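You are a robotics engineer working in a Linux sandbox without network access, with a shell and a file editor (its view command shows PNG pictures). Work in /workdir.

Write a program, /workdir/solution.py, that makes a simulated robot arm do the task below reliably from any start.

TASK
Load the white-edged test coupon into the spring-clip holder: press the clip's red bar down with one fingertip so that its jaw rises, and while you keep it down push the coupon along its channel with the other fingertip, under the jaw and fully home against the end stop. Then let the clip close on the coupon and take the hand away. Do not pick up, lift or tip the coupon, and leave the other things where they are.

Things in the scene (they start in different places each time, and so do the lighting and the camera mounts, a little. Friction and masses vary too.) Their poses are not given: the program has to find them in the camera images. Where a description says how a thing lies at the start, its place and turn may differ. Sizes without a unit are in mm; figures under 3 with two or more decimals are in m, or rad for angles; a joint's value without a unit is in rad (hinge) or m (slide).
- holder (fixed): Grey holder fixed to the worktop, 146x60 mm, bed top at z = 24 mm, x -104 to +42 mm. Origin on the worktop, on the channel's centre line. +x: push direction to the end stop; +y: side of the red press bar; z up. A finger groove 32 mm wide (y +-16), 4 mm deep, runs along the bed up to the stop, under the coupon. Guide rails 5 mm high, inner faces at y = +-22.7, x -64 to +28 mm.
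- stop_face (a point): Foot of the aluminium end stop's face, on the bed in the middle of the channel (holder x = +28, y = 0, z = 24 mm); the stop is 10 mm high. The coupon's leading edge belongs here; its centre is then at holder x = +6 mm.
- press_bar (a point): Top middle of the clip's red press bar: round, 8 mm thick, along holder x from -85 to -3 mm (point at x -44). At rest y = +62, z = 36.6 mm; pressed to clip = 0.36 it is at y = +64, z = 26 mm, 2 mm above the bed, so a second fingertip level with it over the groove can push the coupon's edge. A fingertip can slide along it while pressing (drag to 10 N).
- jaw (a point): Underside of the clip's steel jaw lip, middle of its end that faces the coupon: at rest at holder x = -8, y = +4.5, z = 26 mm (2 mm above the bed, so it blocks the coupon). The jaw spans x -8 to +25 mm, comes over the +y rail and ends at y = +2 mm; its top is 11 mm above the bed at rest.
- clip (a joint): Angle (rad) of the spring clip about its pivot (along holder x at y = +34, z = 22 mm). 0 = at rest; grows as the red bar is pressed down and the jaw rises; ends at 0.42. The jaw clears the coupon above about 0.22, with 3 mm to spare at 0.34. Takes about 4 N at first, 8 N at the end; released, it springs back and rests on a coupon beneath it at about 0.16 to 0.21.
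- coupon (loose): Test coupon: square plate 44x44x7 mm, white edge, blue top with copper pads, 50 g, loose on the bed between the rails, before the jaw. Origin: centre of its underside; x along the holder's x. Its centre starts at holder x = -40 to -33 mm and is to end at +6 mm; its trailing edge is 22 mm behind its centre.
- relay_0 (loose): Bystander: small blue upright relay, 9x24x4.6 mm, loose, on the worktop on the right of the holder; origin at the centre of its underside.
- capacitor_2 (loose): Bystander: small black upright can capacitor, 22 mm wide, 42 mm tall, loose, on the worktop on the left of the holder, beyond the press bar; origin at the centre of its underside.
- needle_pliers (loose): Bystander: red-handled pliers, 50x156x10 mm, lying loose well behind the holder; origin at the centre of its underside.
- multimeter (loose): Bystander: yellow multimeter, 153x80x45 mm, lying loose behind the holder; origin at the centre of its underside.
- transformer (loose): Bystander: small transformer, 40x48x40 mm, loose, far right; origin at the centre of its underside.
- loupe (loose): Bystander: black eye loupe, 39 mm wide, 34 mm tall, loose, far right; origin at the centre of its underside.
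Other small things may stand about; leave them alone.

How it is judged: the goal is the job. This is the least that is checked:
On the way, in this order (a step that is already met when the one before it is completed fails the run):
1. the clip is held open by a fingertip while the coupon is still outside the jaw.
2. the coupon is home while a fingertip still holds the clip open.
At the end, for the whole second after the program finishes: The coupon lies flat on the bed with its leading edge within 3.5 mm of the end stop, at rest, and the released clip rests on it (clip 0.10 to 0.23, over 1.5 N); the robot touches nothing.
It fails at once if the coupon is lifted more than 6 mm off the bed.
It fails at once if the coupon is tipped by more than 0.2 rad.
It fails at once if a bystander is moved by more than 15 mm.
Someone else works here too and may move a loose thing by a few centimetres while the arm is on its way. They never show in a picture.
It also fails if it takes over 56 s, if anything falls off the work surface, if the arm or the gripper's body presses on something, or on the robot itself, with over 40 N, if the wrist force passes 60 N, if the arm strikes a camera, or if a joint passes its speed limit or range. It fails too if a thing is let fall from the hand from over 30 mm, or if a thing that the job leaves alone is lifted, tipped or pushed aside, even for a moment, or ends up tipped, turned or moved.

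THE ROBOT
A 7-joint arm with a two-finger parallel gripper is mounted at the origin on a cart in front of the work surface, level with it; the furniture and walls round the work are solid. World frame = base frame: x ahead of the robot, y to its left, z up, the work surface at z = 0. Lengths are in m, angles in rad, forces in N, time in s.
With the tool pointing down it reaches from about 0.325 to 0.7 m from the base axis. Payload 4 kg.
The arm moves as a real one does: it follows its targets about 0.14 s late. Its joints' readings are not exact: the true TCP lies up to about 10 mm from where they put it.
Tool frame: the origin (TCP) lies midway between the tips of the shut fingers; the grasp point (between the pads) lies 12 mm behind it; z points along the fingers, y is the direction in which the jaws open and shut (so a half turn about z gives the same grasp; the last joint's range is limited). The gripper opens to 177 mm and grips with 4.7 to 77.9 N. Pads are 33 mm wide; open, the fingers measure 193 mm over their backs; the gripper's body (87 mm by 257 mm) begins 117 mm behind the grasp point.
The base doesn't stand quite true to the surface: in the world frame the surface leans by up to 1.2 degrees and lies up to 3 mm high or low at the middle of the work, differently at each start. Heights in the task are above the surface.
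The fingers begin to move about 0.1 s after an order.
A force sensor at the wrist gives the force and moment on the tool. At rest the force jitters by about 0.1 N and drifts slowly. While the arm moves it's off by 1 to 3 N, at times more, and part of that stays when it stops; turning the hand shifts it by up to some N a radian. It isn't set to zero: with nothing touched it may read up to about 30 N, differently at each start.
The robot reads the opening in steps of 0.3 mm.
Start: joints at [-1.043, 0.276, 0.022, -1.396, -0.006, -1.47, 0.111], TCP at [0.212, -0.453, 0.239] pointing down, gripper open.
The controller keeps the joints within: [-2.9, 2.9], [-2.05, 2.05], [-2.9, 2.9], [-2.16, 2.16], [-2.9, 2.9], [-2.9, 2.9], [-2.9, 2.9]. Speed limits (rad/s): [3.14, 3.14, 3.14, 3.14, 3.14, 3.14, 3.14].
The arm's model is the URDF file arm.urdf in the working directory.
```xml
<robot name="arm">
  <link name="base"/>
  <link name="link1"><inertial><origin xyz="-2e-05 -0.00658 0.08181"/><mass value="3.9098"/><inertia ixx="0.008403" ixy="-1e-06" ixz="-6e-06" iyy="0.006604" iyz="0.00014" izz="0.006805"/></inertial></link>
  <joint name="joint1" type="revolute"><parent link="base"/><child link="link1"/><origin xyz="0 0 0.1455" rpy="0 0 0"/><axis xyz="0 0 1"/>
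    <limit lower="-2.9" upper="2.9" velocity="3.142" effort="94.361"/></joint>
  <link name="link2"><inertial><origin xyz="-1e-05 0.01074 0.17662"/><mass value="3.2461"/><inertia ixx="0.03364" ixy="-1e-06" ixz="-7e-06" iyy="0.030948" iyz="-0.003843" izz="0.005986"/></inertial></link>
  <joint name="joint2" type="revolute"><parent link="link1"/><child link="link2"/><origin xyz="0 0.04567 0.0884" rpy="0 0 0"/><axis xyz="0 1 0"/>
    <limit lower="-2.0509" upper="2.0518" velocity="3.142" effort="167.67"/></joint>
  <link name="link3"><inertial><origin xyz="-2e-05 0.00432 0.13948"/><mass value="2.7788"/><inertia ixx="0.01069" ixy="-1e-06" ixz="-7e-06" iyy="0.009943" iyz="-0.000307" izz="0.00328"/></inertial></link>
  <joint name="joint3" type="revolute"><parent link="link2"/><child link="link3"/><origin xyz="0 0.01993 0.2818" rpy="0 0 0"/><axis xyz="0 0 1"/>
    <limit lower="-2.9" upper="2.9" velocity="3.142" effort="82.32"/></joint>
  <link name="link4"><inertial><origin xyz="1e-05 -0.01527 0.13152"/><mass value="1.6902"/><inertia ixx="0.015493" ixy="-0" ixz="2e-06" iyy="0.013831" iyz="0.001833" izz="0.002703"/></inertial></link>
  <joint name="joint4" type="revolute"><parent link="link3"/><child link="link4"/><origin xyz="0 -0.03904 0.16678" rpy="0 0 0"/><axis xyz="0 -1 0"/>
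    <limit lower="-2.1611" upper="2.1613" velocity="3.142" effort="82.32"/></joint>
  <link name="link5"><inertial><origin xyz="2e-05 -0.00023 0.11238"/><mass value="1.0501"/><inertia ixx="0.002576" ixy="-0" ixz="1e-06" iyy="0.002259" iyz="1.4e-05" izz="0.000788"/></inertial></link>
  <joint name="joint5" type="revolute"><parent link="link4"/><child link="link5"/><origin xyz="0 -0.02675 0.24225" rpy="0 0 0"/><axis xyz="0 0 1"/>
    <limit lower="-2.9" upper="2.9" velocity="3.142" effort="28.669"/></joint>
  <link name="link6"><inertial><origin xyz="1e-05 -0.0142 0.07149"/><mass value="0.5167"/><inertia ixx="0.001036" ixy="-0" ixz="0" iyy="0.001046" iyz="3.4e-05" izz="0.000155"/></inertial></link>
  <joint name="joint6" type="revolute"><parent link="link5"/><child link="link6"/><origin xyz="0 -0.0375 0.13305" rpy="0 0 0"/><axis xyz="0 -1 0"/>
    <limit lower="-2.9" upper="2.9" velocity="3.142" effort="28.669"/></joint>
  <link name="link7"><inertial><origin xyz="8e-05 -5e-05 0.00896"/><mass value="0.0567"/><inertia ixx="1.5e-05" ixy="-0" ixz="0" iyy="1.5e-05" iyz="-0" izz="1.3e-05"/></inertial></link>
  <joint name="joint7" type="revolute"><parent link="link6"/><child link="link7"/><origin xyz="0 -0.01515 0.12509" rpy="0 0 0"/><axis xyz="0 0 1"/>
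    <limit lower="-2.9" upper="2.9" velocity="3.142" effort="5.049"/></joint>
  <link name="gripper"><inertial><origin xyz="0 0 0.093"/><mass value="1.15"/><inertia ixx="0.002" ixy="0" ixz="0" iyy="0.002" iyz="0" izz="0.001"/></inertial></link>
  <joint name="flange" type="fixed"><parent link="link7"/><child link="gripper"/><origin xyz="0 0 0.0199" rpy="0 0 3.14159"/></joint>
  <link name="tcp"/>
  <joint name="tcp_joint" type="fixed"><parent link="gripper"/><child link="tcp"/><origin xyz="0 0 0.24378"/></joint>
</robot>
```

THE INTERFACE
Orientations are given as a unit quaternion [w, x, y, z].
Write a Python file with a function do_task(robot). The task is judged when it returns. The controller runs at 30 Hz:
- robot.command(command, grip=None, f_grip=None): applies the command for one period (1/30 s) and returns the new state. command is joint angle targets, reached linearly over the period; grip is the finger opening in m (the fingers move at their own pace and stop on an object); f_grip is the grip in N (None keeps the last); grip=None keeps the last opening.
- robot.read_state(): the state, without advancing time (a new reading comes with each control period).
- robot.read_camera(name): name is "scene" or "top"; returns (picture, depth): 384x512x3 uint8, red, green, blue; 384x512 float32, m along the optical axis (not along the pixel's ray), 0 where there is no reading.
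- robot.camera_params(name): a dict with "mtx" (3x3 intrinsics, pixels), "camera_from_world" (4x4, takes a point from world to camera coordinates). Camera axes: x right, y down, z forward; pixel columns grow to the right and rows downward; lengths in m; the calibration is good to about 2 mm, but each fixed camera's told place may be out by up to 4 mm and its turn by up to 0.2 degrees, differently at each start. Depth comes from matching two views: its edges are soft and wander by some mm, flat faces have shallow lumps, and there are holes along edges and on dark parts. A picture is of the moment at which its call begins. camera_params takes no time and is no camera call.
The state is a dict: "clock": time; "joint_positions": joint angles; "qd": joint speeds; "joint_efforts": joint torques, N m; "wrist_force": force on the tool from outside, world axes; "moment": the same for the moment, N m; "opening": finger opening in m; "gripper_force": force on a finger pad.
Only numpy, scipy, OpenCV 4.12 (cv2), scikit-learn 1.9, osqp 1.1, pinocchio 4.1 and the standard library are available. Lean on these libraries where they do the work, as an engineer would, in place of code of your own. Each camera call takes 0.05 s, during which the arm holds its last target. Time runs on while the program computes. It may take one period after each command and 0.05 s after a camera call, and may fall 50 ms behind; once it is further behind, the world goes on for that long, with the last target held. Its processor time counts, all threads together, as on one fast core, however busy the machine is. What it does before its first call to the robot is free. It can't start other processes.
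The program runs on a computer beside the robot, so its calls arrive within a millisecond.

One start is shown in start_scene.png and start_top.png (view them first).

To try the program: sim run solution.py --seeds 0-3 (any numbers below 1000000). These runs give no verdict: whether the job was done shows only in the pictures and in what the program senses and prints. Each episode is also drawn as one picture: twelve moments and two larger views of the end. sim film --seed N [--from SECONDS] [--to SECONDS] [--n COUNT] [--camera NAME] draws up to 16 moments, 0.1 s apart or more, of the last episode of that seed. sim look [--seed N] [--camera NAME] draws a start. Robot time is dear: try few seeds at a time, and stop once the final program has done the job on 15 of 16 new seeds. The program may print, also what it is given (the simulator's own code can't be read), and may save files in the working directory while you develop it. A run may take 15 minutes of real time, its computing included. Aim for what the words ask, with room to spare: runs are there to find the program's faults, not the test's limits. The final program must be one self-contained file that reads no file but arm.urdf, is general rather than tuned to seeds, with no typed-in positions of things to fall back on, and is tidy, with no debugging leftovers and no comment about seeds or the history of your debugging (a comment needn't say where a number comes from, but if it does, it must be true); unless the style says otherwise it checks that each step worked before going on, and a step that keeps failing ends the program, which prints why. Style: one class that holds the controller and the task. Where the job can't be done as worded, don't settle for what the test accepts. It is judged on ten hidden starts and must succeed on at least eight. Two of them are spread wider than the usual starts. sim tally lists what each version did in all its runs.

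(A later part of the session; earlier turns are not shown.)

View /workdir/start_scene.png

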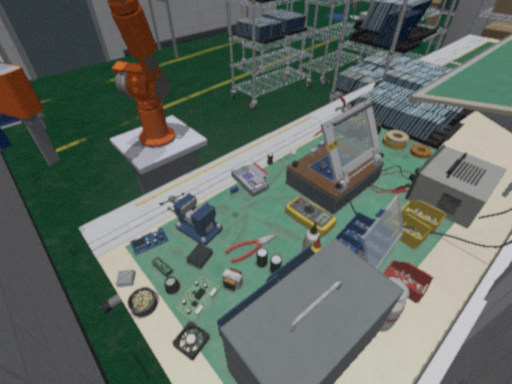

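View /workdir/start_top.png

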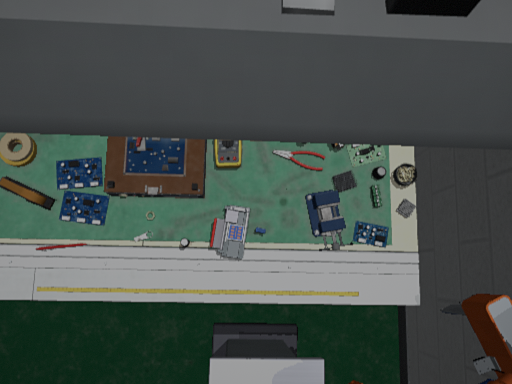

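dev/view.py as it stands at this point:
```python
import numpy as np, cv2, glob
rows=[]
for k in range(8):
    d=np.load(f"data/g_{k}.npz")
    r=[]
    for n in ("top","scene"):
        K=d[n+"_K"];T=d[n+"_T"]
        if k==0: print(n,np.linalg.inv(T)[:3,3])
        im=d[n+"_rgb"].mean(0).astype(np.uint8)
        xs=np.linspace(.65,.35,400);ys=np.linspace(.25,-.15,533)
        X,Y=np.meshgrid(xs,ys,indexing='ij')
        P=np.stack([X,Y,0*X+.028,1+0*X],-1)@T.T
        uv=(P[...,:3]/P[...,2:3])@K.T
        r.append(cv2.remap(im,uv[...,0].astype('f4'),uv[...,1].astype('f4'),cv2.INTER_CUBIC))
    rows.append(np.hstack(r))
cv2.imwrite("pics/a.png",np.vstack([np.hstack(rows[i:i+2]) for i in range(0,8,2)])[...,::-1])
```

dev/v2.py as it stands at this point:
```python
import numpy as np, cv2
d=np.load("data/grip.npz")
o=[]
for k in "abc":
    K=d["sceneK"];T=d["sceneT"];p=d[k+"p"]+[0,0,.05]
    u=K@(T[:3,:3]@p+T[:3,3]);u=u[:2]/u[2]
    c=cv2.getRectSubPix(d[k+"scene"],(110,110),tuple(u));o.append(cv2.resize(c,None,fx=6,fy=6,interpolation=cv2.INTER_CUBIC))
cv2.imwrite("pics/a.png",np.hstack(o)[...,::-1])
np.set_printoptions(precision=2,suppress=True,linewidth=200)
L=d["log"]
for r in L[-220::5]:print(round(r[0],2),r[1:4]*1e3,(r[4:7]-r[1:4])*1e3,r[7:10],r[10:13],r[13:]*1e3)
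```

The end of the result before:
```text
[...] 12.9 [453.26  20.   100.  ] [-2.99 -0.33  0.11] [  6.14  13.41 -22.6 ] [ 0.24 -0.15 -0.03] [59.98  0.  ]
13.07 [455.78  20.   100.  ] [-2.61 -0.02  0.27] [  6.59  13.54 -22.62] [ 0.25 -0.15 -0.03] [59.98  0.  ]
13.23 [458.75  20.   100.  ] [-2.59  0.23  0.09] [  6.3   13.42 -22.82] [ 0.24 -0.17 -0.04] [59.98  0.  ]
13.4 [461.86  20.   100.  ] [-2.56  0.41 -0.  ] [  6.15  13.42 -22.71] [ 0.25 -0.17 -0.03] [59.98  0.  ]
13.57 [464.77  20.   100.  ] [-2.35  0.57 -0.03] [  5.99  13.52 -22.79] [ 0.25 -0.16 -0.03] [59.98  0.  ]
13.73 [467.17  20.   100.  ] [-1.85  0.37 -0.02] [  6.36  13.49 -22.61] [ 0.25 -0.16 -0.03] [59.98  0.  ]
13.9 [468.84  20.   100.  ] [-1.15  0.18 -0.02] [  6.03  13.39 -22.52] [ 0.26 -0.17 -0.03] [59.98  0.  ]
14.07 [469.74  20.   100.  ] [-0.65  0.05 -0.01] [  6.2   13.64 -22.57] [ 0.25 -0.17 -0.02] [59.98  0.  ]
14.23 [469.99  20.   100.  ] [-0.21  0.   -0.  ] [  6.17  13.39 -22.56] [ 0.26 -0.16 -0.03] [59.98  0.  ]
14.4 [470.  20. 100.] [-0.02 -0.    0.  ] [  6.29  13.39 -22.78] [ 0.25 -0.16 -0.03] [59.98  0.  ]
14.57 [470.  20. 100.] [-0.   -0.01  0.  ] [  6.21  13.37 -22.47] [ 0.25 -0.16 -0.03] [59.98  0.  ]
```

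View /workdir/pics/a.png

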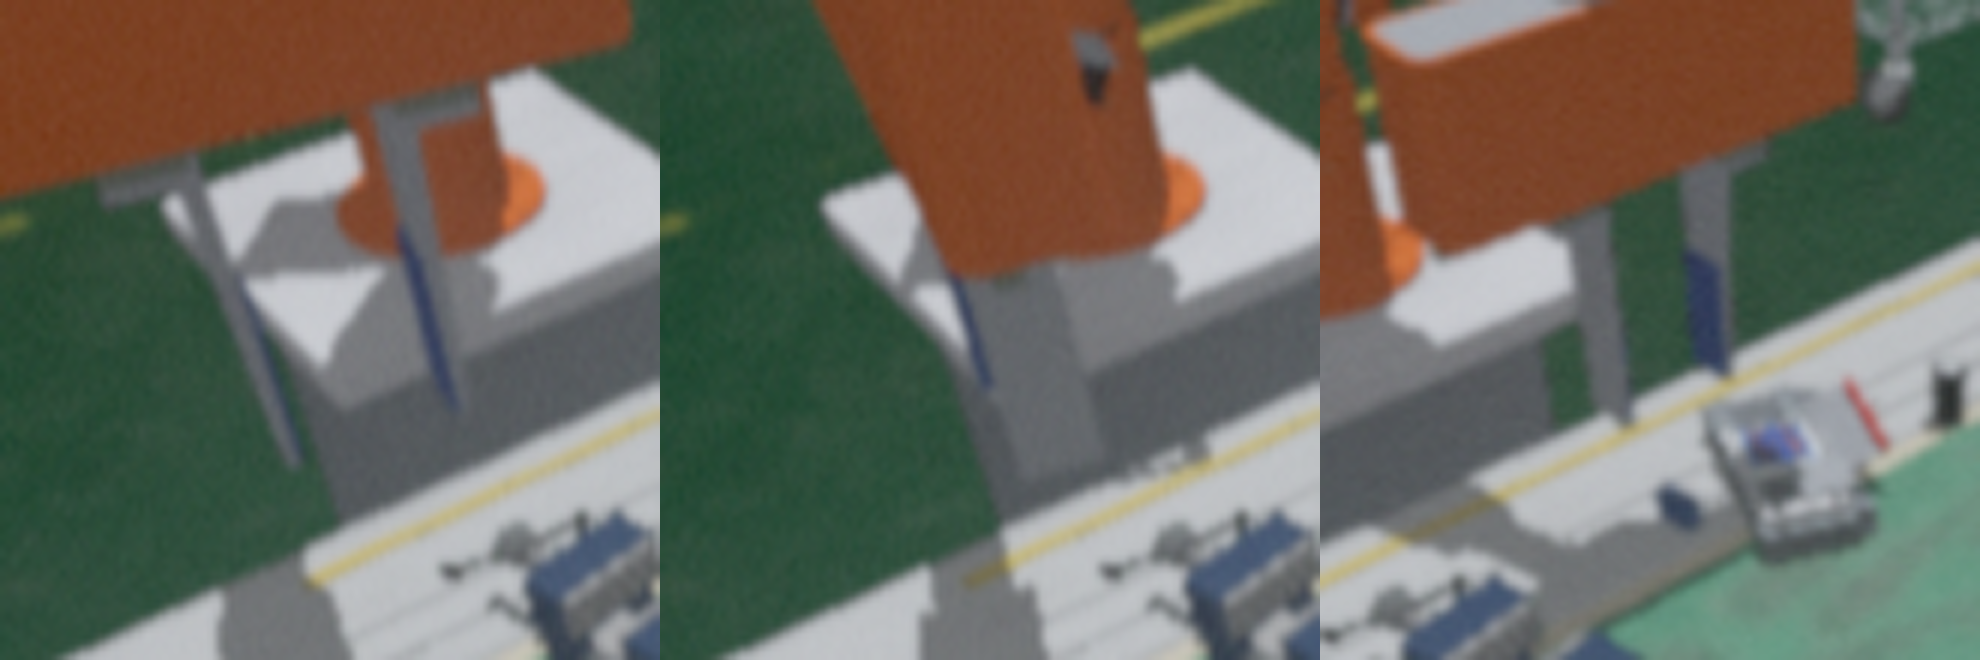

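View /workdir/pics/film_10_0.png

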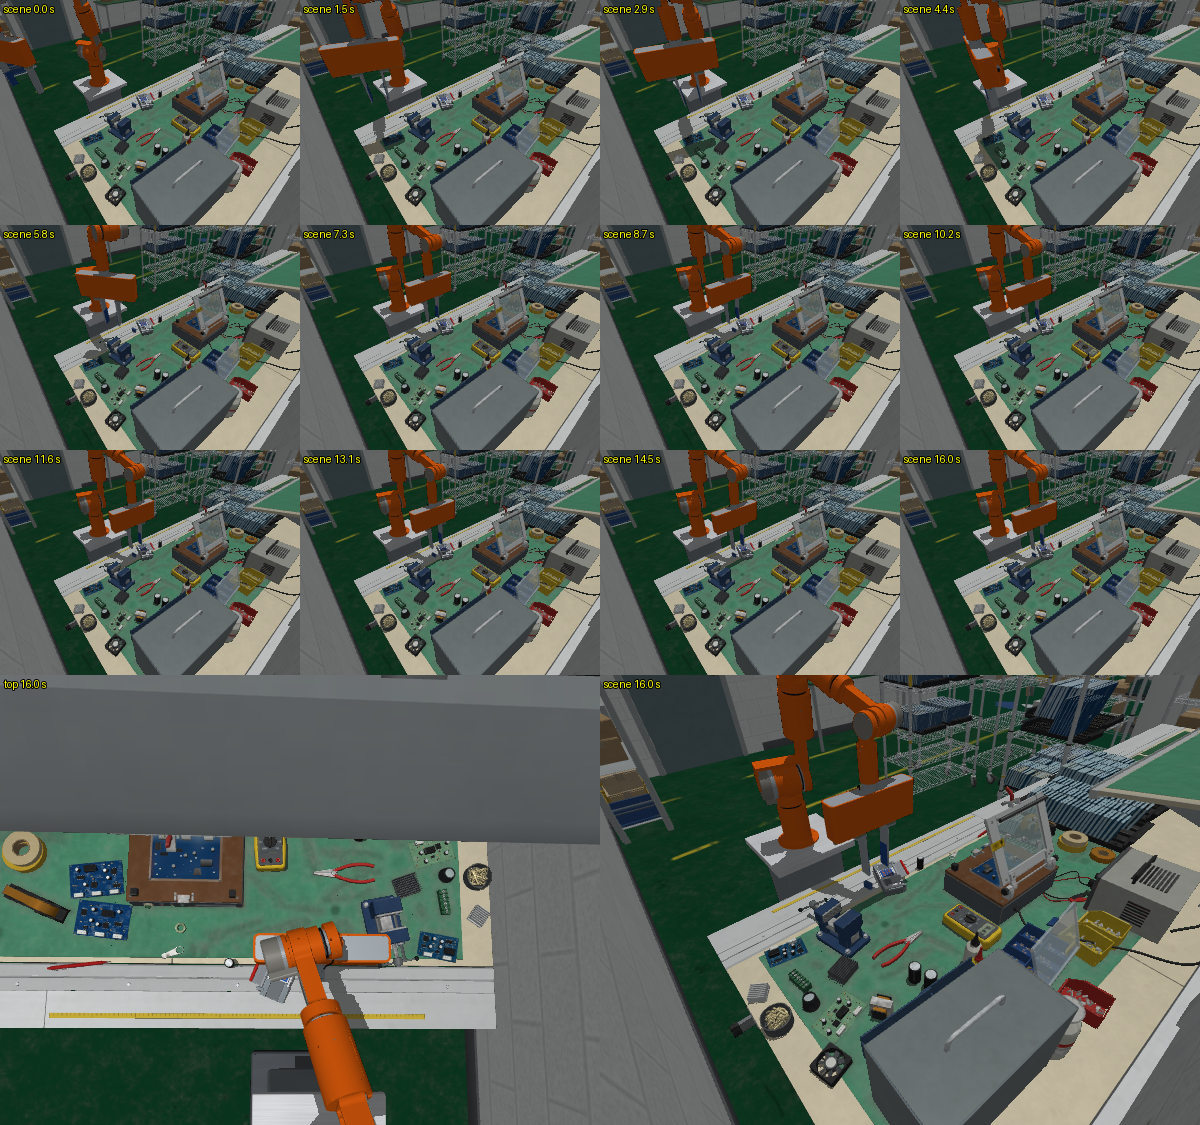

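```bash
cd /workdir; cat > dev/perc.py <<'E'
import numpy as np, cv2, glob
np.set_printoptions(precision=4,suppress=True,linewidth=200)
def rays(K,T,uv):
    W=np.linalg.inv(T)
    return W[:3,3],np.c_[(uv-K[:2,2])/[K[0,0],K[1,1]],np.ones(len(uv))]@W[:3,:3].T
def plane(K,T,D):
    v,u=np.mgrid[:384:3,:512:3];z=D[::3,::3].ravel()
    o,r=rays(K,T,np.c_[u.ravel(),v.ravel()]);P=o+r*z[:,None]
    P=P[(z>0)&(P[:,0]>.3)&(P[:,0]<.85)&(abs(P[:,1])<.45)&(abs(P[:,2])<.03)]
    A=np.c_[P[:,:2],np.ones(len(P))];k=np.ones(len(P),bool)
    for t in(.015,.008,.005,.004,.004):
        c=np.linalg.lstsq(A[k],P[k,2],rcond=None)[0];k=abs(A@c-P[:,2])<t
    return c
def onp(K,T,uv,c,h):
    o,r=rays(K,T,uv);n=np.r_[-c[:2],1];return o+r*((c[2]+h-n@o)/(r@n))[:,None]
acc={"top":[],"scene":[]}
for k in range(8):
    d=np.load(f"data/g_{k}.npz")
    for n in("top","scene"):
        K=d[n+"_K"];T=d[n+"_T"];im=d[n+"_rgb"].mean(0);c=plane(K,T,d[n+"_d"][0])
        red=im[...,0]-im[...,1:].max(-1)
        N,lab=cv2.connectedComponents((red>30).astype('u1'))
        for i in range(1,N):
            m=lab==i
            if m.sum()<20:continue
            m=cv2.dilate(m.astype('u1'),np.ones((3,3)))>0
            v,u=np.nonzero(m);w=np.clip(red[m],0,None);P=onp(K,T,np.c_[u,v],c,.033)
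            mu=w@P/w.sum();C=((P-mu).T*w)@(P-mu)/w.sum();e,V=np.linalg.eigh(C[:2,:2]);L=np.sqrt(12*e)
            if .07<L[1]<.1 and L[0]<.025 and .3<mu[0]<.7 and abs(mu[1])<.35:
                a=V[:,1]*np.sign(V[0,1]);yaw=np.arctan2(a[1],a[0]);b=np.array([-a[1],a[0]])
                o=mu[:2]+.044*a-.062*b
                print(k,n,c,"o",o,"yaw %.4f"%yaw,L)
                X,Y=np.meshgrid(np.arange(.06,-.12,-.00025),np.arange(.09,-.09,-.00025),indexing='ij')
                xy=o+X[...,None]*a+Y[...,None]*b;Pw=np.dstack([xy,xy@c[:2]+c[2]+.029])
                uv=(Pw@T[:3,:3].T+T[:3,3])@K.T;uv=(uv[...,:2]/uv[...,2:]).astype('f4')
                acc[n].append(cv2.remap(im.astype('f4'),uv[...,0],uv[...,1],cv2.INTER_CUBIC))
o=[]
for n in acc:
    A=np.mean(acc[n],0);A=A+1.0*(A-cv2.GaussianBlur(A,(0,0),8));A=np.clip(A*1.2,0,255).astype('u1').copy()
    for x in range(-110,60,10):cv2.putText(A,str(x),(0,int((60-x)*4)+4),0,.4,(255,255,0));cv2.line(A,(35,(60-x)*4),(50,(60-x)*4),(255,255,0))
    for y in range(-80,90,10):cv2.putText(A,str(y),(int((90-y)*4)-8,12),0,.4,(255,255,0));cv2.line(A,((90-y)*4,15),((90-y)*4,30),(255,255,0))
    o.append(A)
cv2.imwrite("pics/a.png",np.hstack(o)[...,::-1])
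E
python dev/perc.py
```

View /workdir/pics/a.png

```text
0 top [ 0.0057  0.0108 -0.0028] o [0.4709 0.0797] yaw -0.3860 [0.007  0.0796]
0 scene [0.0027 0.016  0.0043] o [0.4645 0.0828] yaw -0.4000 [0.01   0.0766]
0 scene [0.0027 0.016  0.0043] o [ 0.7502 -0.0614] yaw 1.4688 [0.014  0.0964]
1 top [-0.0096  0.0001  0.0034] o [ 0.7651 -0.0431] yaw 1.3494 [0.0125 0.0988]
1 top [-0.0096  0.0001  0.0034] o [0.4862 0.1345] yaw 0.3584 [0.0076 0.0797]
1 scene [-0.0113  0.0022  0.0022] o [0.4845 0.1314] yaw 0.3409 [0.0176 0.0815]
2 top [ 0.0302  0.0028 -0.0219] o [0.6083 0.0502] yaw 0.0677 [0.0069 0.0797]
2 scene [ 0.0281  0.004  -0.0189] o [0.6124 0.0499] yaw 0.0523 [0.0107 0.0759]
3 top [ 0.0116  0.0157 -0.0062] o [0.5313 0.1367] yaw -0.3275 [0.0067 0.0791]
3 scene [ 0.0094  0.0186 -0.0111] o [0.5221 0.1408] yaw -0.3496 [0.0101 0.0778]
4 top [-0.0032 -0.0019  0.0039] o [ 0.634  -0.1261] yaw -1.5657 [0.0122 0.098 ]
4 top [-0.0032 -0.0019  0.0039] o [0.4963 0.0783] yaw -0.3387 [0.0069 0.079 ]
4 scene [-0.0078 -0.0029  0.0062] o [0.4908 0.0785] yaw -0.3514 [0.0103 0.0791]
4 scene [-0.0078 -0.0029  0.0062] o [ 0.7549 -0.0667] yaw 1.3341 [0.0145 0.096 ]
5 top [-0.0057  0.0021  0.0048] o [0.5442 0.0467] yaw -0.0983 [0.0068 0.0797]
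5 scene [-0.0078  0.0041  0.0077] o [0.5429 0.0478] yaw -0.1142 [0.0105 0.0793]
6 top [ 0.0068  0.0166 -0.009 ] o [0.5576 0.113 ] yaw -0.1739 [0.0072 0.0788]
6 scene [ 0.0053  0.0179 -0.0075] o [0.5555 0.1135] yaw -0.1851 [0.0109 0.0812]
7 top [ 0.0243  0.0178 -0.0078] o [0.4669 0.1522] yaw -0.2189 [0.007  0.0789]
7 scene [ 0.013   0.0173 -0.008 ] o [0.4619 0.1544] yaw -0.2472 [0.0125 0.0806]
7 scene [ 0.013   0.0173 -0.008 ] o [ 0.7655 -0.0885] yaw 1.0779 [0.0142 0.0949]
```

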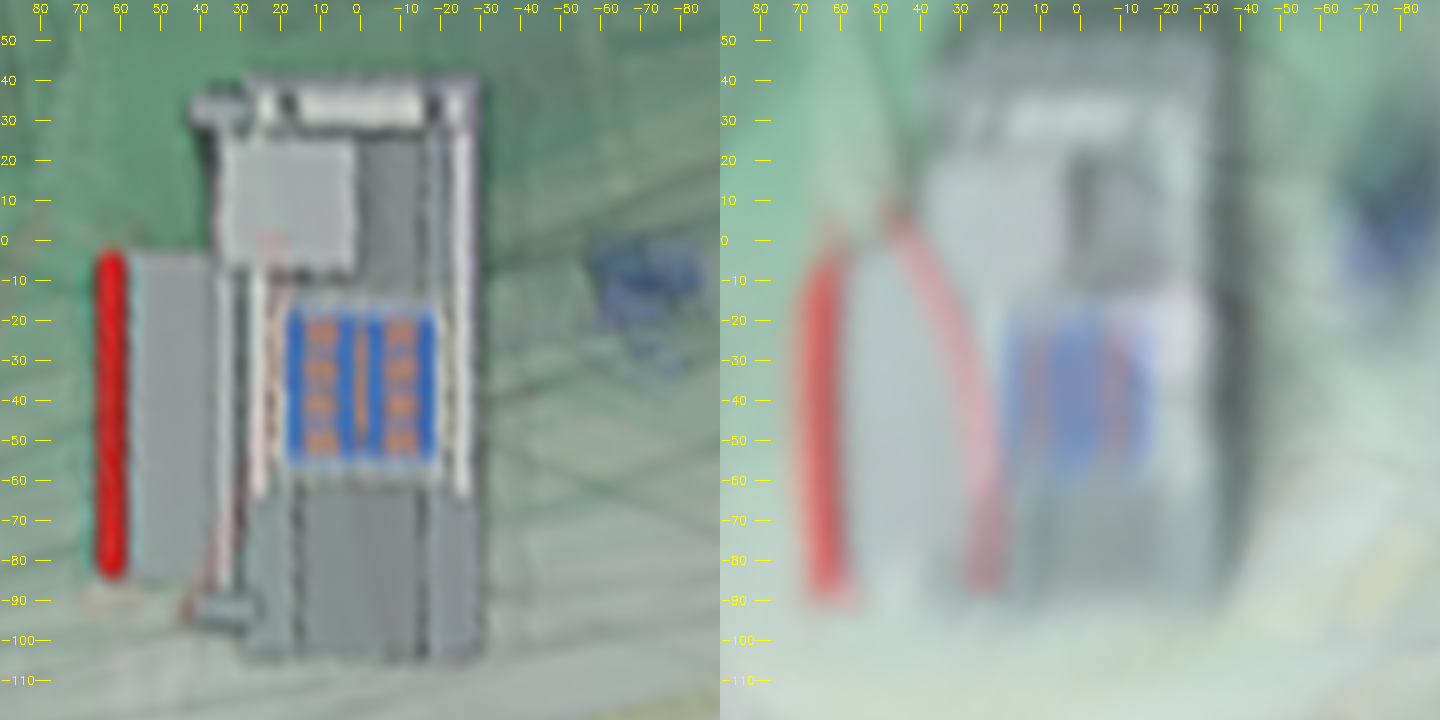

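```bash
cd /workdir; cat > dev/obs.py <<'E'
import numpy as np
np.set_printoptions(linewidth=250)
for k in (2,5):
  d=np.load(f"data/g_{k}.npz");Ps=[]
  for n in ("top","scene"):
    K=d[n+"_K"];T=np.linalg.inv(d[n+"_T"]);D=d[n+"_d"][0]
    v,u=np.mgrid[:384,:512]
    P=np.stack([(u-K[0,2])/K[0,0]*D,(v-K[1,2])/K[1,1]*D,D],-1)@T[:3,:3].T+T[:3,3]
    Ps.append(P[(D>0)&(P[...,2]<.5)])
  P=np.vstack(Ps);ys=np.arange(.42,-.36,-.03)
  print("    ",(ys*100).round().astype(int))
  for x in np.arange(.84,.33,-.03):
    r=[]
    for y in ys:
        z=P[(abs(P[:,0]-x)<.015)&(abs(P[:,1]-y)<.015),2];r.append(int(np.percentile(z,95)*1e3) if len(z)>3 else -1)
    print("%.2f"%x,np.array(r).clip(-1))
E
python dev/obs.py
```

```text
     [ 42  39  36  33  30  27  24  21  18  15  12   9   6   3   0  -3  -6  -9 -12 -15 -18 -21 -24 -27 -30 -33 -36]
0.84 [ 6  7  6  5  4 21 20  3 15 35 37 38 85 89 52 58 41 55 53 49 54 36 42 37 37 14 17]
0.81 [113 114  79  81  82  81 111 115  81  39  37  47  14  31   8   6  37  51  43   5  31  22   9   8   4  15  16]
0.78 [159 155 154 153 158 162 161 159  79  38  40  34   4   5   4   5  13  50  50   8  40  38   5   7   8   9   3]
0.75 [213 208 205 211 211 206 214 219  78  38  41  34   2   3   5   5  10  33   6  10  37  38   2  13  13   6   1]
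0.72 [277 282 283 282 282 282 282 270  77  36  41  39   8  12  10  10  10  16  11  15  14   6   4  14   4  18  22]
0.69 [266 259 272 280 276 265 269 258  79  32  32  32   4   3   5   7   6   6   7   4   1  18  20   1  16  28  16]
0.66 [ 80  82 264 278 160  87  84  83  77   4   4   9  25  28   1   2   1   3   5   2  14  22  22   4   8  18  10]
0.63 [ 88 218  81  83  80 396  83  88  74   2   4  31  31  27   2   7   1   0   7  13  65  22  16   1  13  14   2]
0.60 [86 80 82 88 86 78 80 88 71  0 23 29 28 25  8 18  2  2 89 95 93 12  1  0 14 14  0]
0.57 [19 48  3  2  0  3  2  7  3  0 29 28 29 26  1  0  0  8 87 92 91 14  0  0  2  0 -1]
0.54 [ 1  4  1  0 -1  2  2  6 27  1 22 27 25 20  1  0  2 11  5 89 89 85  7  0  0  0 -1]
0.51 [ 1  5  1  0 -1  1  1  5 29  0  9 17 17 15 -1 -1  1  0 55 88 90 84  6  3  4  5 -1]
0.48 [ 1  1  0  0 -1  0  0  2 -1  0  0  1  0 -1 -1 -1 -1  0  4 45 67 38 10  2  1  6 -1]
0.45 [-1 -1 -1 -1 -1 -1 -1 -1 -1  0 -1 -1 -1 -1 -1 -1 -1 -1 -1 29 63 33 21 -1 -1 -1 -1]
0.42 [-1 -1 -1 -1 -1 -1 -1 -1 -1 -1 -1 -1 -1 -1 -1 -1 -1  1 -1 20 11 -1 -1 -1 -1 -1 -1]
0.39 [-1 -1 -1 -1 -1 -1 -1 -1 -1 -1 -1 -1 -1 -1 -1 -1 -1 -1 -1 -1 -1 -1 -1 -1 -1 -1 -1]
0.36 [-1 -1 -1 -1 -1 -1 -1 -1 -1 -1 -1 -1 -1 -1 -1 -1 -1 -1 -1 -1 -1  0 -1 -1 -1 -1 -1]
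     [ 42  39  36  33  30  27  24  21  18  15  12   9   6   3   0  -3  -6  -9 -12 -15 -18 -21 -24 -27 -30 -33 -36]
0.84 [ 5  2  4  4  3 21 19  9 18 32 33 31 80 81 48 36 40 50 51 33 22 21 41 37 38 12 14]
0.81 [113 114  79  79  80  87 116 114  78  34  35  47  47  13   5   6  35  49  42   2  37  38  10  12   5  17  16]
0.78 [171 171 165 161 166 170 168 172  80  36  41  34   8   8  15  16  22  51  47  11  41  41  18   7  14   9   5]
0.75 [233 231 222 218 218 227 228 229  77  61  52  39  13  24   5   9  13  16   9   7  32  46  16   9  10   6   6]
0.72 [280 283 282 281 284 286 278 273  76  38  38  35   5   3   3   6   8   8   5   5   5   3   2   8   4  11   5]
0.69 [283 276 278 303 280 160 266 249  79  37  39  34   4   3   5   2   3   8  12  11   9  21  21   6  22  31  16]
0.66 [86 87 85 87 87 86 85 85 80 11 10  6  5  5  3  1  5  8 10  6 19 25 23  4 12 24  8]
0.63 [89 87 91 91 87 86 85 96 80  7 10  7  6  5  6  6  6  8 16 30 88 25 18  4 16 18  3]
0.60 [89 86 91 95 89 86 86 96 65  6  7 12 23 18 10  7  4 12 95 98 98 21  5  5 13 19  5]
0.57 [10  7  8 11  8  9  6  9  6  7 11 29 40 35 18  5  4 10 97 99 95 23  7  9  6  8  5]
0.54 [ 7  9 12 11  9  8  8  6  8 11 35 35 40 33 11 22  9  9 19 97 99 94  8  7  7  7  5]
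0.51 [ 13   9  10   9  10   7   8   6   6  11  35  35  36  36  16  22   9  14  60 101 100  85   9  11  12  11   6]
0.48 [10 10 11  7 12  9  8 36 32  9 35 34 32 32 15 11  7 13  8 38 80 46 20  9 10 14  9]
0.45 [ 7  8  6  8  8  7 12 35 21  9 25 27 24 27  5  5  7 12  4 51 75 55  4  7  7  7  5]
0.42 [10  7  6  8  8  5  7 10  9  8  7  8 10  9  6  5  5 11  9  5 25 21  6  7  5  4  5]
0.39 [11 11  5  7  7  7  7  6  8  7  5  5  7  9  9  8  5  5 13  6 12 14  8  7  6  6  4]
0.36 [12 11  8  6  8 10 10  7  9  9  7  7  9  9  8  9  8  8  8 11  8  6  8  8 10  7  5]
```

```bash
cd /workdir; cat > solution.py <<'E'
"""Load the test coupon into the spring-clip holder.

The top camera gives the holder's rough pose. Camera and arm together may be
further out than the press bar is thick, so the pose is then refined by touch:
z on the groove's floor, y on its walls, x on the rear end of the bar. With one
finger on the bar and one over the groove, the hand presses, slides forward
until the coupon meets the end stop, and lets the clip close.

Hand positions are in the holder's frame (m) and refer to the "tip": the point
midway between the two fingertips' leading corners.
"""
import cv2
import numpy as np
import pinocchio as pin

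DT = 1 / 30
TIME_LIMIT = 56.0
X, Y, Z = np.eye(3)

# Holder, clip and coupon.
GROOVE_Z = 0.020
GROOVE_WIDTH = 0.032
STOP_X = 0.028
BAR_REAR_X = -0.085
BAR_MID_X = -0.044
BAR_LENGTH = 0.082
BAR_RADIUS = 0.004
BAR_Y = 0.062
BAR_TOP_Z = 0.0366
PIVOT_Y, PIVOT_Z = 0.034, 0.022
COUPON_HALF = 0.022
COUPON_TOP_Z = 0.031
COUPON_HOME_X = STOP_X - COUPON_HALF

# Hand and arm.
PAD_HALF_WIDTH = 0.0165
GRIP_FORCE = 60.0
ARM_JOINTS = [0, 1, 3, 4, 5, 6]     # joint 3 is held still
ELBOW_LIMIT = 2.12

# Motion and touch.
HOVER_Z = 0.12
CLEAR_Z = 0.043                     # above every part of the holder
POSE_MARGIN = 0.016                 # allowance for camera and arm errors
PRESS_Y = 0.063                     # the bar swings from y = 62 to 64 mm
PRESS_DEPTH = 0.0104                # opens the clip to about 0.35 rad
PROBE_SPEED = 0.006
TOUCH_FORCE = 2.0
SEAT_FORCE = 4.0
BUMP_FORCE = 15.0


class StepFailed(Exception):
    """A step did not have the effect it should have had."""


class CouponLoader:
    def __init__(self, robot):
        self.robot = robot
        self.model = pin.buildModelFromUrdf("arm.urdf")
        self.data = self.model.createData()
        self.tcp = self.model.getFrameId("tcp")
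        self.state = robot.read_state()
        self.q_start = np.array(self.state["joint_positions"])
        self.q = self.q_start.copy()    # joint target
        self.target = None              # tip target
        self.opening = 0.0
        self.force_zero = np.zeros(3)
        self.origin = None              # holder pose in the world
        self.axes = None
        self.tool_axes = None
        self.finger_thickness = None
        self.scene_bias = None

    # ------------------------------------------------------------ kinematics

    def tcp_pose(self, q):
        pin.framesForwardKinematics(self.model, self.data, q)
        return self.data.oMf[self.tcp]

    def solve_ik(self, tip, q):
        """Joint angles near q that put the tip at a point of the holder."""
        goal = self.origin + self.axes @ tip - PAD_HALF_WIDTH * self.tool_axes[:, 0]
        q = q.copy()
        for _ in range(60):
            pose = self.tcp_pose(q)
            error = np.r_[goal - pose.translation, pin.log3(self.tool_axes @ pose.rotation.T)]
            if np.abs(error).max() < 1e-6:
                return q
            jacobian = pin.computeFrameJacobian(
                self.model, self.data, q, self.tcp, pin.LOCAL_WORLD_ALIGNED)
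            step = np.linalg.solve(jacobian[:, ARM_JOINTS], error)
            q[ARM_JOINTS] += step / max(1.0, np.abs(step).max() / 0.2)
        raise StepFailed("the holder is out of the arm's reach")

    def tip(self):
        pose = self.tcp_pose(np.asarray(self.state["joint_positions"]))
        corner = pose.translation + PAD_HALF_WIDTH * pose.rotation[:, 0]
        return self.axes.T @ (corner - self.origin)

    def choose_hand_lean(self):
        """Lean the hand forward just enough for the elbow to reach behind the bar."""
        rearmost = np.array([BAR_REAR_X - 2 * POSE_MARGIN, 0.0, GROOVE_Z])
        for lean in np.arange(0.02, 0.21, 0.02):
            self.tool_axes = self.axes @ pin.exp3(lean * Y) @ np.diag([1.0, -1.0, -1.0])
            if abs(self.solve_ik(rearmost, self.q)[3]) < ELBOW_LIMIT:
                return
        raise StepFailed("the holder is too close to the arm's base")

    # ---------------------------------------------------------------- motion

    def send(self, q):
        self.q = q
        self.state = self.robot.command(q, self.opening, GRIP_FORCE)

    def step_to(self, tip):
        self.target = np.array(tip, float)
        self.send(self.solve_ik(self.target, self.q))

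    @staticmethod
    def ease(duration):
        s = np.linspace(0, 1, int(np.ceil(duration / DT)) + 1)[1:]
        return s ** 3 * (10 - 15 * s + 6 * s ** 2)

    def swing(self, q_goal):
        q_from = self.q
        for s in self.ease(1.0 + 1.2 * np.abs(q_goal - q_from).max()):
            self.send(q_from + s * (q_goal - q_from))

    def move(self, x=None, y=None, z=None, guarded=True):
        """Go in a straight line; coordinates left out stay as they are."""
        start = self.target
        goal = np.array([old if new is None else new for old, new in zip(start, (x, y, z))])
        force_before = self.force()
        for s in self.ease(0.2 + 3.0 * np.sqrt(np.linalg.norm(goal - start))):
            self.step_to(start + s * (goal - start))
            if guarded and np.linalg.norm(self.force() - force_before) > BUMP_FORCE:
                self.step_to(self.tip())
                raise StepFailed("the hand met something in its way")

    def hold(self, duration):
        """Stand still and return the mean force."""
        forces = []
        for _ in range(round(duration / DT)):
            self.send(self.q)
            forces.append(self.force())
        return np.mean(forces, axis=0)

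    def set_opening(self, opening):
        self.opening = opening
        for _ in range(round(2.5 / DT)):
            if abs(self.state["opening"] - opening) < 0.0006:
                return
            self.send(self.q)
        raise StepFailed("the fingers did not reach their opening")

    # ----------------------------------------------------------------- touch

    def force(self):
        return self.axes.T @ self.state["wrist_force"] - self.force_zero

    def tare(self):
        self.hold(0.2)
        self.force_zero = self.force_zero + self.hold(0.13)

    def probe(self, direction, reach, threshold=TOUCH_FORCE, speed=PROBE_SPEED):
        """Creep until something resists; return the tip's place then, or None."""
        start = self.target
        for travel in np.arange(0, reach, speed * DT):
            self.step_to(start + travel * direction)
            if -self.force() @ direction > threshold:
                contact = self.tip()
                self.step_to(self.target + ((contact - self.target) @ direction) * direction)
                return contact
        return None

    def touch(self, direction, reach, what):
        self.tare()
        contact = self.probe(direction, reach)
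        if contact is None:
            raise StepFailed(f"could not feel {what}")
        return contact

    def correct_origin(self, direction, error):
        """Shift the holder's frame by a felt error without moving the hand."""
        self.origin = self.origin + self.axes @ direction * error
        self.target = self.target - direction * error

    # ---------------------------------------------------------------- vision

    def picture(self, camera):
        return self.robot.read_camera(camera)[0].astype(np.float32)

    def rays(self, camera, u, v):
        """The camera's place and the pixels' rays, scaled to unit depth."""
        params = self.robot.camera_params(camera)
        pose = np.linalg.inv(params["camera_from_world"])
        pixels = np.column_stack([u, v, np.ones(len(u))])
        return pose[:3, 3], pixels @ np.linalg.inv(params["mtx"]).T @ pose[:3, :3].T

    def fit_worktop(self):
        """The worktop as (normal, offset), from both cameras' depth."""
        clouds = []
        for camera, stride in (("top", 3), ("scene", 2)):
            depth = self.robot.read_camera(camera)[1]
            v, u = stride * np.array(np.nonzero(depth[::stride, ::stride]))
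            eye, rays = self.rays(camera, u, v)
            clouds.append(eye + rays * depth[v, u, None])
        x, y, z = np.vstack(clouds).T
        near = (x > 0.3) & (x < 0.85) & (np.abs(y) < 0.45) & (np.abs(z) < 0.03)
        design, z = np.column_stack([x, y, np.ones(len(x))])[near], z[near]
        if len(z) < 500:
            raise StepFailed("cannot see the worktop")
        inliers = np.ones(len(z), bool)
        for tolerance in (0.015, 0.008, 0.006, 0.005, 0.005):
            fit = np.linalg.lstsq(design[inliers], z[inliers], rcond=None)[0]
            inliers = np.abs(design @ fit - z) < tolerance
        normal = np.array([-fit[0], -fit[1], 1.0])
        return normal / np.linalg.norm(normal), fit[2] / np.linalg.norm(normal)

    def holder_candidates(self, image, normal, offset):
        """Holder poses (origin, axes) implied by red streaks of the bar's size."""
        redness = np.clip(image[..., 0] - image[..., 1:].max(axis=2), 0, None)
        count, labels, stats, _ = cv2.connectedComponentsWithStats((redness > 30).astype(np.uint8))
        bar_z = BAR_TOP_Z - BAR_RADIUS
        for label in range(1, count):
            if not 25 < stats[label, cv2.CC_STAT_AREA] < 250:
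                continue
            v, u = np.nonzero(cv2.dilate((labels == label).astype(np.uint8), np.ones((3, 3))))
            eye, rays = self.rays("top", u, v)
            points = eye + rays * ((offset + bar_z - normal @ eye) / (rays @ normal))[:, None]
            centre = np.average(points, axis=0, weights=redness[v, u])
            spread, directions = np.linalg.eigh(np.cov(points.T, aweights=redness[v, u]))
            width, length = np.sqrt(12 * spread[1:])
            if abs(length - BAR_LENGTH) > 0.012 or width > 3 * BAR_RADIUS:
                continue
            for along in (directions[:, 2], -directions[:, 2]):
                axes = np.column_stack([along, np.cross(normal, along), normal])
                yield centre - axes @ [BAR_MID_X, BAR_Y, bar_z], axes

    def find_coupon(self, camera, image):
        """Holder x of the coupon's centre, or None; uses the half the jaw never hides."""
        xs = np.arange(-0.110, 0.035, 0.001)
        x, y = np.meshgrid(xs, np.arange(-0.017, -0.002, 0.001))
        points = self.origin + np.dstack([x, y, np.full_like(x, COUPON_TOP_Z)]) @ self.axes.T
        params = self.robot.camera_params(camera)
        view = params["mtx"] @ params["camera_from_world"][:3]
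        pixels = points @ view[:, :3].T + view[:, 3]
        pixels = (pixels[..., :2] / pixels[..., 2:]).astype(np.float32)
        strip = cv2.remap(image, pixels, None, cv2.INTER_LINEAR)
        # Blue and copper both stand out from the grey holder by their colourfulness.
        chroma = strip[..., [0, 2]] / (strip[..., 1:2] + 1)
        blueness = np.clip(chroma[..., 1] - np.median(chroma[..., 1]), 0, None).mean(axis=0)
        window = np.ones(round(2 * COUPON_HALF / 0.001))
        score = np.convolve(blueness, window / len(window), "same")
        if score.max() < 0.06:
            return None
        near = np.abs(xs - xs[score.argmax()]) < COUPON_HALF + 0.004
        return np.average(xs[near], weights=blueness[near])

    # ------------------------------------------------------------------ task

    def locate_holder(self):
        normal, offset = self.fit_worktop()
        image = np.mean([self.picture("top") for _ in range(2)], axis=0)
        for self.origin, self.axes in self.holder_candidates(image, normal, offset):
            coupon_x = self.find_coupon("top", image)
            if coupon_x is not None:
                seen_x = self.find_coupon("scene", self.picture("scene"))
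                self.scene_bias = None if seen_x is None else seen_x - coupon_x
                self.coupon_x = coupon_x
                return
        raise StepFailed("cannot see a red bar with the coupon beside it")

    def update_coupon(self):
        """Look again with the scene camera, as the arm now blocks the top one."""
        seen_x = self.find_coupon("scene", self.picture("scene"))
        if seen_x is not None and self.scene_bias is not None:
            self.coupon_x = seen_x - self.scene_bias

    def approach(self):
        self.choose_hand_lean()
        self.target = np.array([self.coupon_x - COUPON_HALF - POSE_MARGIN, 0.0, HOVER_Z])
        self.swing(self.solve_ik(self.target, self.q))
        self.set_opening(0.0)
        self.move(z=CLEAR_Z + POSE_MARGIN)

    def feel_groove_floor(self):
        """Touch down at two places across the groove; the lower is on its floor."""
        self.update_coupon()
        self.move(x=self.coupon_x - COUPON_HALF - POSE_MARGIN, y=0.006, z=GROOVE_Z + POSE_MARGIN)
        left = self.touch(-Z, 2 * POSE_MARGIN, "the holder's bed")
        self.move(z=left[2] + 0.0055, guarded=False)
        self.move(y=-0.006)
        floor = self.touch(-Z, 0.012, "the holder's bed")
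        if floor[2] > left[2] + 0.002:
            self.move(z=floor[2] + 0.002, guarded=False)
            self.move(y=left[1])
            floor = left
        self.correct_origin(Z, floor[2] - GROOVE_Z)
        self.move(z=GROOVE_Z + 0.0015, guarded=False)

    def feel_groove_walls(self):
        """The two walls give the channel's centre and the fingertips' thickness."""
        right = self.touch(-Y, GROOVE_WIDTH, "the groove's right wall")[1]
        self.move(y=right + 0.012, guarded=False)
        left = self.touch(Y, GROOVE_WIDTH / 2, "the groove's left wall")[1]
        self.finger_thickness = (GROOVE_WIDTH - (left - right)) / 2
        self.correct_origin(Y, (left + right) / 2)
        self.move(y=self.target[1] - 0.003, guarded=False)
        if not 0.001 < self.finger_thickness < 0.010:
            raise StepFailed("the groove does not feel as wide as it should")

    def feel_bar_end(self):
        self.move(z=CLEAR_Z)
        self.opening = PRESS_Y - self.finger_thickness
        self.move(x=BAR_REAR_X - POSE_MARGIN, y=PRESS_Y / 2 - 0.002)
        self.set_opening(self.opening)
        self.move(z=BAR_TOP_Z - 0.009)
        end = self.touch(X, 2 * POSE_MARGIN, "the end of the press bar")
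        self.correct_origin(X, end[0] - BAR_REAR_X)
        self.move(x=BAR_REAR_X - 0.003, guarded=False)
        self.move(z=CLEAR_Z)

    def press_bar(self):
        self.update_coupon()
        self.move(x=self.coupon_x - COUPON_HALF - 0.006, y=PRESS_Y / 2, z=BAR_TOP_Z + 0.004)
        top = self.touch(-Z, 0.008, "the top of the press bar")[2]
        self.move(z=top - PRESS_DEPTH)
        self.hold(0.2)
        if self.hold(0.2)[2] < 3.0:
            raise StepFailed("the finger is not holding the bar down")

    def push_coupon(self):
        home = STOP_X - 2 * COUPON_HALF
        if self.probe(X, home - 0.006 - self.target[0], BUMP_FORCE, 0.015) is not None:
            raise StepFailed("the coupon is blocked in its channel")
        drag = -self.force()[0]
        contact = self.probe(X, 0.012, drag + SEAT_FORCE, 0.004)
        if contact is None or contact[0] < home - 0.003:
            raise StepFailed("did not feel the coupon reach the end stop")
        self.hold(0.3)

    def release_clip(self):
        self.move(x=self.target[0] - 0.003, guarded=False)
        self.probe(Z, 0.012, BUMP_FORCE, 0.008)
        self.move(z=HOVER_Z)

    def inspect(self):
        self.swing(self.q_start)
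        self.hold(0.2)
        coupon_x = self.find_coupon("top", self.picture("top"))
        print(coupon_x)

    def run(self):
        steps = (self.locate_holder, self.approach, self.feel_groove_floor, self.feel_groove_walls,
                 self.feel_bar_end, self.press_bar, self.push_coupon, self.release_clip, self.inspect)
        try:
            for step in steps:
                step()
        except StepFailed as failure:
            print(f"Stopped: {failure}.")


def do_task(robot):
    CouponLoader(robot).run()
E
cat > dev/wrap.py <<'E'

# ---- development logging (appended to a copy of solution.py) ----
import glob, pickle
def do_task(robot):
    np.set_printoptions(precision=1,suppress=True)
    log=[];pics=[];ev=[]
    class R:
        def __getattr__(s,n): return getattr(robot,n)
        def read_camera(s,n):
            r=robot.read_camera(n);pics.append((n,robot.read_state()["clock"],r[0],r[1]));return r
    L=CouponLoader(R())
    def wrap(name,show):
        f=getattr(L,name)
        def g(*a,**k):
            r=f(*a,**k);show(a,r);return r
        setattr(L,name,g)
    def rec(a,r):
        if L.target is not None: log.append(np.r_[L.state["clock"],L.target*1e3,L.tip()*1e3,L.force(),L.state["opening"]*1e3,L.state["gripper_force"],L.q[3]])
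    t=lambda:"%.1f"%L.state["clock"]
    wrap("send",rec)
    wrap("probe",lambda a,r:print(t(),"probe",a[0],None if r is None else r*1e3,L.force()))
    wrap("correct_origin",lambda a,r:print(t(),"  correct",a[0]*a[1]*1e3,L.finger_thickness))
    wrap("find_coupon",lambda a,r:print(t(),"coupon",a[0],None if r is None else round(r*1e3,1)))
    wrap("choose_hand_lean",lambda a,r:print("origin",L.origin*1e3,"yaw %.3f"%np.arctan2(L.axes[1,0],L.axes[0,0]),"lean %.2f"%-(L.axes[:,0]@L.tool_axes[:,2])))
    try: L.run()
    finally:
        k=len(glob.glob("data/r_*.pkl"));print("log",k)
        pickle.dump(dict(log=np.array(log),pics=pics,cam={n:robot.camera_params(n) for n in("top","scene")},origin=L.origin,axes=L.axes),open("data/r_%d.pkl"%k,"wb"))
E
cat > dev/run.sh <<'E'
cd /workdir; cat solution.py dev/wrap.py > dev/logged.py; sim run dev/logged.py --seeds $1 $2
E
cat > dev/offl.py <<'E'
import sys,numpy as np,time;sys.path.insert(0,".")
from solution import *
class Rb:
    def __init__(s,k):s.d=dict(np.load(f"data/g_{k}.npz"));s.i=0
    def read_state(s):return dict(joint_positions=np.array([-1.043, 0.276, 0.022, -1.396, -0.006, -1.47, 0.111]))
    def read_camera(s,n):s.i+=1;return s.d[n+"_rgb"][s.i%4],s.d[n+"_d"][s.i%4]
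    def camera_params(s,n):return dict(mtx=s.d[n+"_K"],camera_from_world=s.d[n+"_T"])
for k in range(8):
    L=CouponLoader(Rb(k));t=time.process_time();L.locate_holder();L.choose_hand_lean()
    print(k,L.origin.round(4),L.axes[:,2].round(4),round(np.arctan2(L.axes[1,0],L.axes[0,0]),3),round(L.coupon_x*1e3,1),L.scene_bias,(L.axes[:,0]@L.tool_axes[:,2]).round(2),round(time.process_time()-t,2))
    qg=L.solve_ik(np.array([-.075,0,.12]),L.q)
    print("   ",[L.tcp_pose(L.q+s*(qg-L.q)).translation.round(2).tolist() for s in(.25,.5,.75)])
E
python dev/offl.py
```

```text
0 [0.4363 0.228  0.005 ] [-0.0085 -0.011   0.9999] 2.755 12.1 None -0.02 0.04
    [[0.37, -0.36, 0.21], [0.49, -0.2, 0.18], [0.54, -0.01, 0.15]]
1 [ 0.4858  0.1346 -0.0023] [ 0.0125 -0.0022  0.9999] 0.358 -37.7 -0.0012122898111503536 -0.02 0.03
    [[0.34, -0.34, 0.21], [0.42, -0.2, 0.18], [0.44, -0.04, 0.15]]
2 [ 0.513   0.168  -0.0049] [-0.0296 -0.0022  0.9996] -3.074 -13.2 -0.08878237139310055 -0.02 0.02
    [[0.38, -0.37, 0.21], [0.52, -0.23, 0.18], [0.6, -0.04, 0.15]]
3 [0.4883 0.2833 0.002 ] [-0.0072 -0.0221  0.9997] 2.815 -8.2 0.019607347335927054 -0.02 0.03
    [[0.39, -0.36, 0.21], [0.53, -0.2, 0.19], [0.6, 0.02, 0.15]]
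4 [0.4543 0.2243 0.0021] [0.0077 0.0031 1.    ] 2.803 8.4 0.004175534777166898 -0.02 0.02
    [[0.38, -0.36, 0.21], [0.5, -0.21, 0.18], [0.56, -0.01, 0.15]]
5 [0.4685 0.1788 0.0037] [ 0.0059 -0.0028  1.    ] 3.043 14.9 -0.002196717896672017 -0.02 0.02
    [[0.37, -0.37, 0.21], [0.5, -0.22, 0.18], [0.57, -0.04, 0.15]]
6 [ 0.4925  0.2509 -0.001 ] [-0.0064 -0.0166  0.9998] 2.968 -12.7 0.02843260250372056 -0.02 0.02
    [[0.39, -0.37, 0.21], [0.53, -0.21, 0.18], [0.6, 0.0, 0.15]]
7 [0.4674 0.1531 0.0036] [-0.0096 -0.021   0.9997] -0.218 -37.8 -0.0004765831990731287 -0.02 0.03
    [[0.36, -0.33, 0.21], [0.43, -0.16, 0.18], [0.44, 0.02, 0.15]]
```

```bash
cd /workdir; python - <<'E'
s=open("solution.py").read()
s=s.replace('''            for along in (directions[:, 2], -directions[:, 2]):
                axes = np.column_stack([along, np.cross(normal, along), normal])
                yield centre - axes @ [BAR_MID_X, BAR_Y, bar_z], axes
''','''            along = directions[:, 2] * np.sign(directions[:, 2] @ centre)   # away from the base
            axes = np.column_stack([along, np.cross(normal, along), normal])
            yield centre - axes @ [BAR_MID_X, BAR_Y, bar_z], axes
''')
s=s.replace('''        # Blue and copper both stand out from the grey holder by their colourfulness.
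        chroma = strip[..., [0, 2]] / (strip[..., 1:2] + 1)
        blueness = np.clip(chroma[..., 1] - np.median(chroma[..., 1]), 0, None).mean(axis=0)
''','''        tint = strip[..., 2] / (strip[..., 1] + 1)
        grey = max(np.median(tint), 0.95)
        blueness = np.clip(tint - grey - 0.04, 0, None).mean(axis=0)
''')
s=s.replace("        if score.max() < 0.06:","        print(score.max().round(2),grey.round(2) if grey>.95 else 0,end=' ')\n        if score.max() < 0.08:")
open("solution.py","w").write(s)
E
python dev/offl.py | grep -v '\[\['; sed -i '/print(score.max/d' solution.py
```

```text
0.26 1.02 0.13 1.03 0 [0.4711 0.08   0.0037] [-0.0085 -0.011   0.9999] -0.386 -34.2 -0.012924789100192076 -0.02 0.04
0.26 1.01 0.27 1.03 1 [ 0.4858  0.1346 -0.0023] [ 0.0125 -0.0022  0.9999] 0.358 -37.7 -0.0013156957915992085 -0.02 0.02
0.18 1.04 0.15 1.07 2 [ 0.6091  0.0503 -0.0023] [-0.0296 -0.0022  0.9996] 0.068 -38.3 -0.00040255480456850845 -0.02 0.02
0.29 1.0 0.24 1.04 3 [ 0.5319  0.1377 -0.0009] [-0.0072 -0.0221  0.9997] -0.327 -35.3 -0.005888224170317931 -0.02 0.02
0.17 1.04 0.14 1.05 4 [0.4961 0.0782 0.0022] [0.0077 0.0031 1.    ] -0.339 -35.7 -0.005772687291658335 -0.02 0.02
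0.15 1.04 0.17 1.06 5 [0.5439 0.0468 0.0029] [ 0.0059 -0.0028  1.    ] -0.098 -32.9 -0.0017031594210652617 -0.02 0.03
0.22 1.0 0.22 1.03 6 [ 0.5578  0.1136 -0.0029] [-0.0064 -0.0166  0.9998] -0.174 -39.2 -0.0016700269176958132 -0.02 0.03
0.3 1.01 0.21 1.02 7 [0.4674 0.1531 0.0036] [-0.0096 -0.021   0.9997] -0.218 -37.8 -0.0007245434701923792 -0.02 0.03
```

```bash
cd /workdir; python - <<'E'
s=open("solution.py").read()
a=s.index("    def fit_worktop");b=s.index("    def holder_candidates")
s=s[:a]+'''    def fit_worktop(self, camera):
        """Coefficients of the worktop's plane z = a x + b y + c, from a camera's depth."""
        depth = self.robot.read_camera(camera)[1]
        v, u = 2 * np.array(np.nonzero(depth[::2, ::2]))
        eye, rays = self.rays(camera, u, v)
        x, y, z = (eye + rays * depth[v, u, None]).T
        near = (x > 0.3) & (x < 0.85) & (np.abs(y) < 0.45) & (np.abs(z) < 0.03)
        design, z = np.column_stack([x, y, np.ones(len(x))])[near], z[near]
        if len(z) < 500:
            raise StepFailed(f"the {camera} camera cannot see the worktop")
        inliers = np.ones(len(z), bool)
        for tolerance in (0.015, 0.008, 0.005, 0.004, 0.004):
            fit = np.linalg.lstsq(design[inliers], z[inliers], rcond=None)[0]
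            inliers = np.abs(design @ fit - z) < tolerance
        return fit

'''+s[b:]
s=s.replace('''        normal, offset = self.fit_worktop()
''','''        a, b, c = (self.fit_worktop("top") + self.fit_worktop("scene")) / 2
        scale = np.linalg.norm([a, b, 1.0])
        normal, offset = np.array([-a, -b, 1.0]) / scale, c / scale
''')
open("solution.py","w").write(s)
E
python dev/offl.py | grep -v '\[\['; sh dev/run.sh 0-0 --film
```

```text
0 [0.471  0.0801 0.0037] [-0.0044 -0.0135  0.9999] -0.386 -34.2 -0.012636673253881577 -0.02 0.05
1 [ 0.4859  0.1346 -0.0022] [ 0.0108 -0.0013  0.9999] 0.358 -37.7 -0.0012354984022407284 -0.02 0.03
2 [ 0.6091  0.0503 -0.0024] [-0.0295 -0.0035  0.9996] 0.068 -38.3 -0.000570036282218328 -0.02 0.03
3 [ 5.320e-01  1.375e-01 -4.000e-04] [-0.0122 -0.0186  0.9998] -0.328 -35.3 -0.005610538196267077 -0.02 0.03
4 [0.4962 0.0782 0.0022] [0.0061 0.0027 1.    ] -0.339 -35.7 -0.0058953255428272205 -0.02 0.03
5 [0.5439 0.0468 0.0027] [ 0.0064 -0.003   1.    ] -0.098 -32.9 -0.0019506105300638038 -0.02 0.03
6 [ 0.5578  0.1136 -0.0029] [-0.0063 -0.0172  0.9998] -0.174 -39.2 -0.0016791111196209282 -0.02 0.03
7 [0.4677 0.153  0.0038] [-0.0181 -0.0178  0.9997] -0.218 -37.7 -0.0008527915425342175 -0.02 0.03
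seed 0: ran (28.25 s)
  peaks (forces smoothed over 0.04 s; joint_speed as a share of its limit): {'wrist_N': 18.82, 'joint_speed': 0.32}
  printed:
    0.0 coupon top -34.2
    0.0 coupon scene -46.9
    origin [470.9  80.1   3.8] yaw -0.386 lean 0.02
    3.9 coupon scene -45.8
    7.0 probe [-0. -0. -1.] [-71.1   6.   25.2] [-0.5  0.2  4.3]
    10.1 probe [-0. -0. -1.] [-70.9  -6.2  21.3] [-0.5 -0.2  4.5]
    10.1   correct [0.  0.  1.3] None
    12.5 probe [-0. -1. -0.] [-71.  -14.4  21.5] [-1.   2.6 -1.6]
    14.7 probe [0. 1. 0.] [-71.1   2.   21.5] [ 0.6 -2.6  1.6]
    14.7   correct [-0.  -6.2 -0. ] 0.007752951089716954
    20.8 probe [1. 0. 0.] [-82.6  29.3  27.6] [-2.5  2.   1. ]
    20.8   correct [2.4 0.  0. ] 0.007752951089716954
    21.8 coupon scene -51.4
    23.9 probe [-0. -0. -1.] [-66.5  31.8  35.9] [-0.6 -0.2  3.8]
    26.9 probe [1. 0. 0.] [-46.6  29.3  23.3] [-3.8 -0.1  8.4]
    Stopped: the coupon is blocked in its channel.
    log 0
seed 0 drawn, picture: /workdir/pics/film_11_0.png
1 run
```

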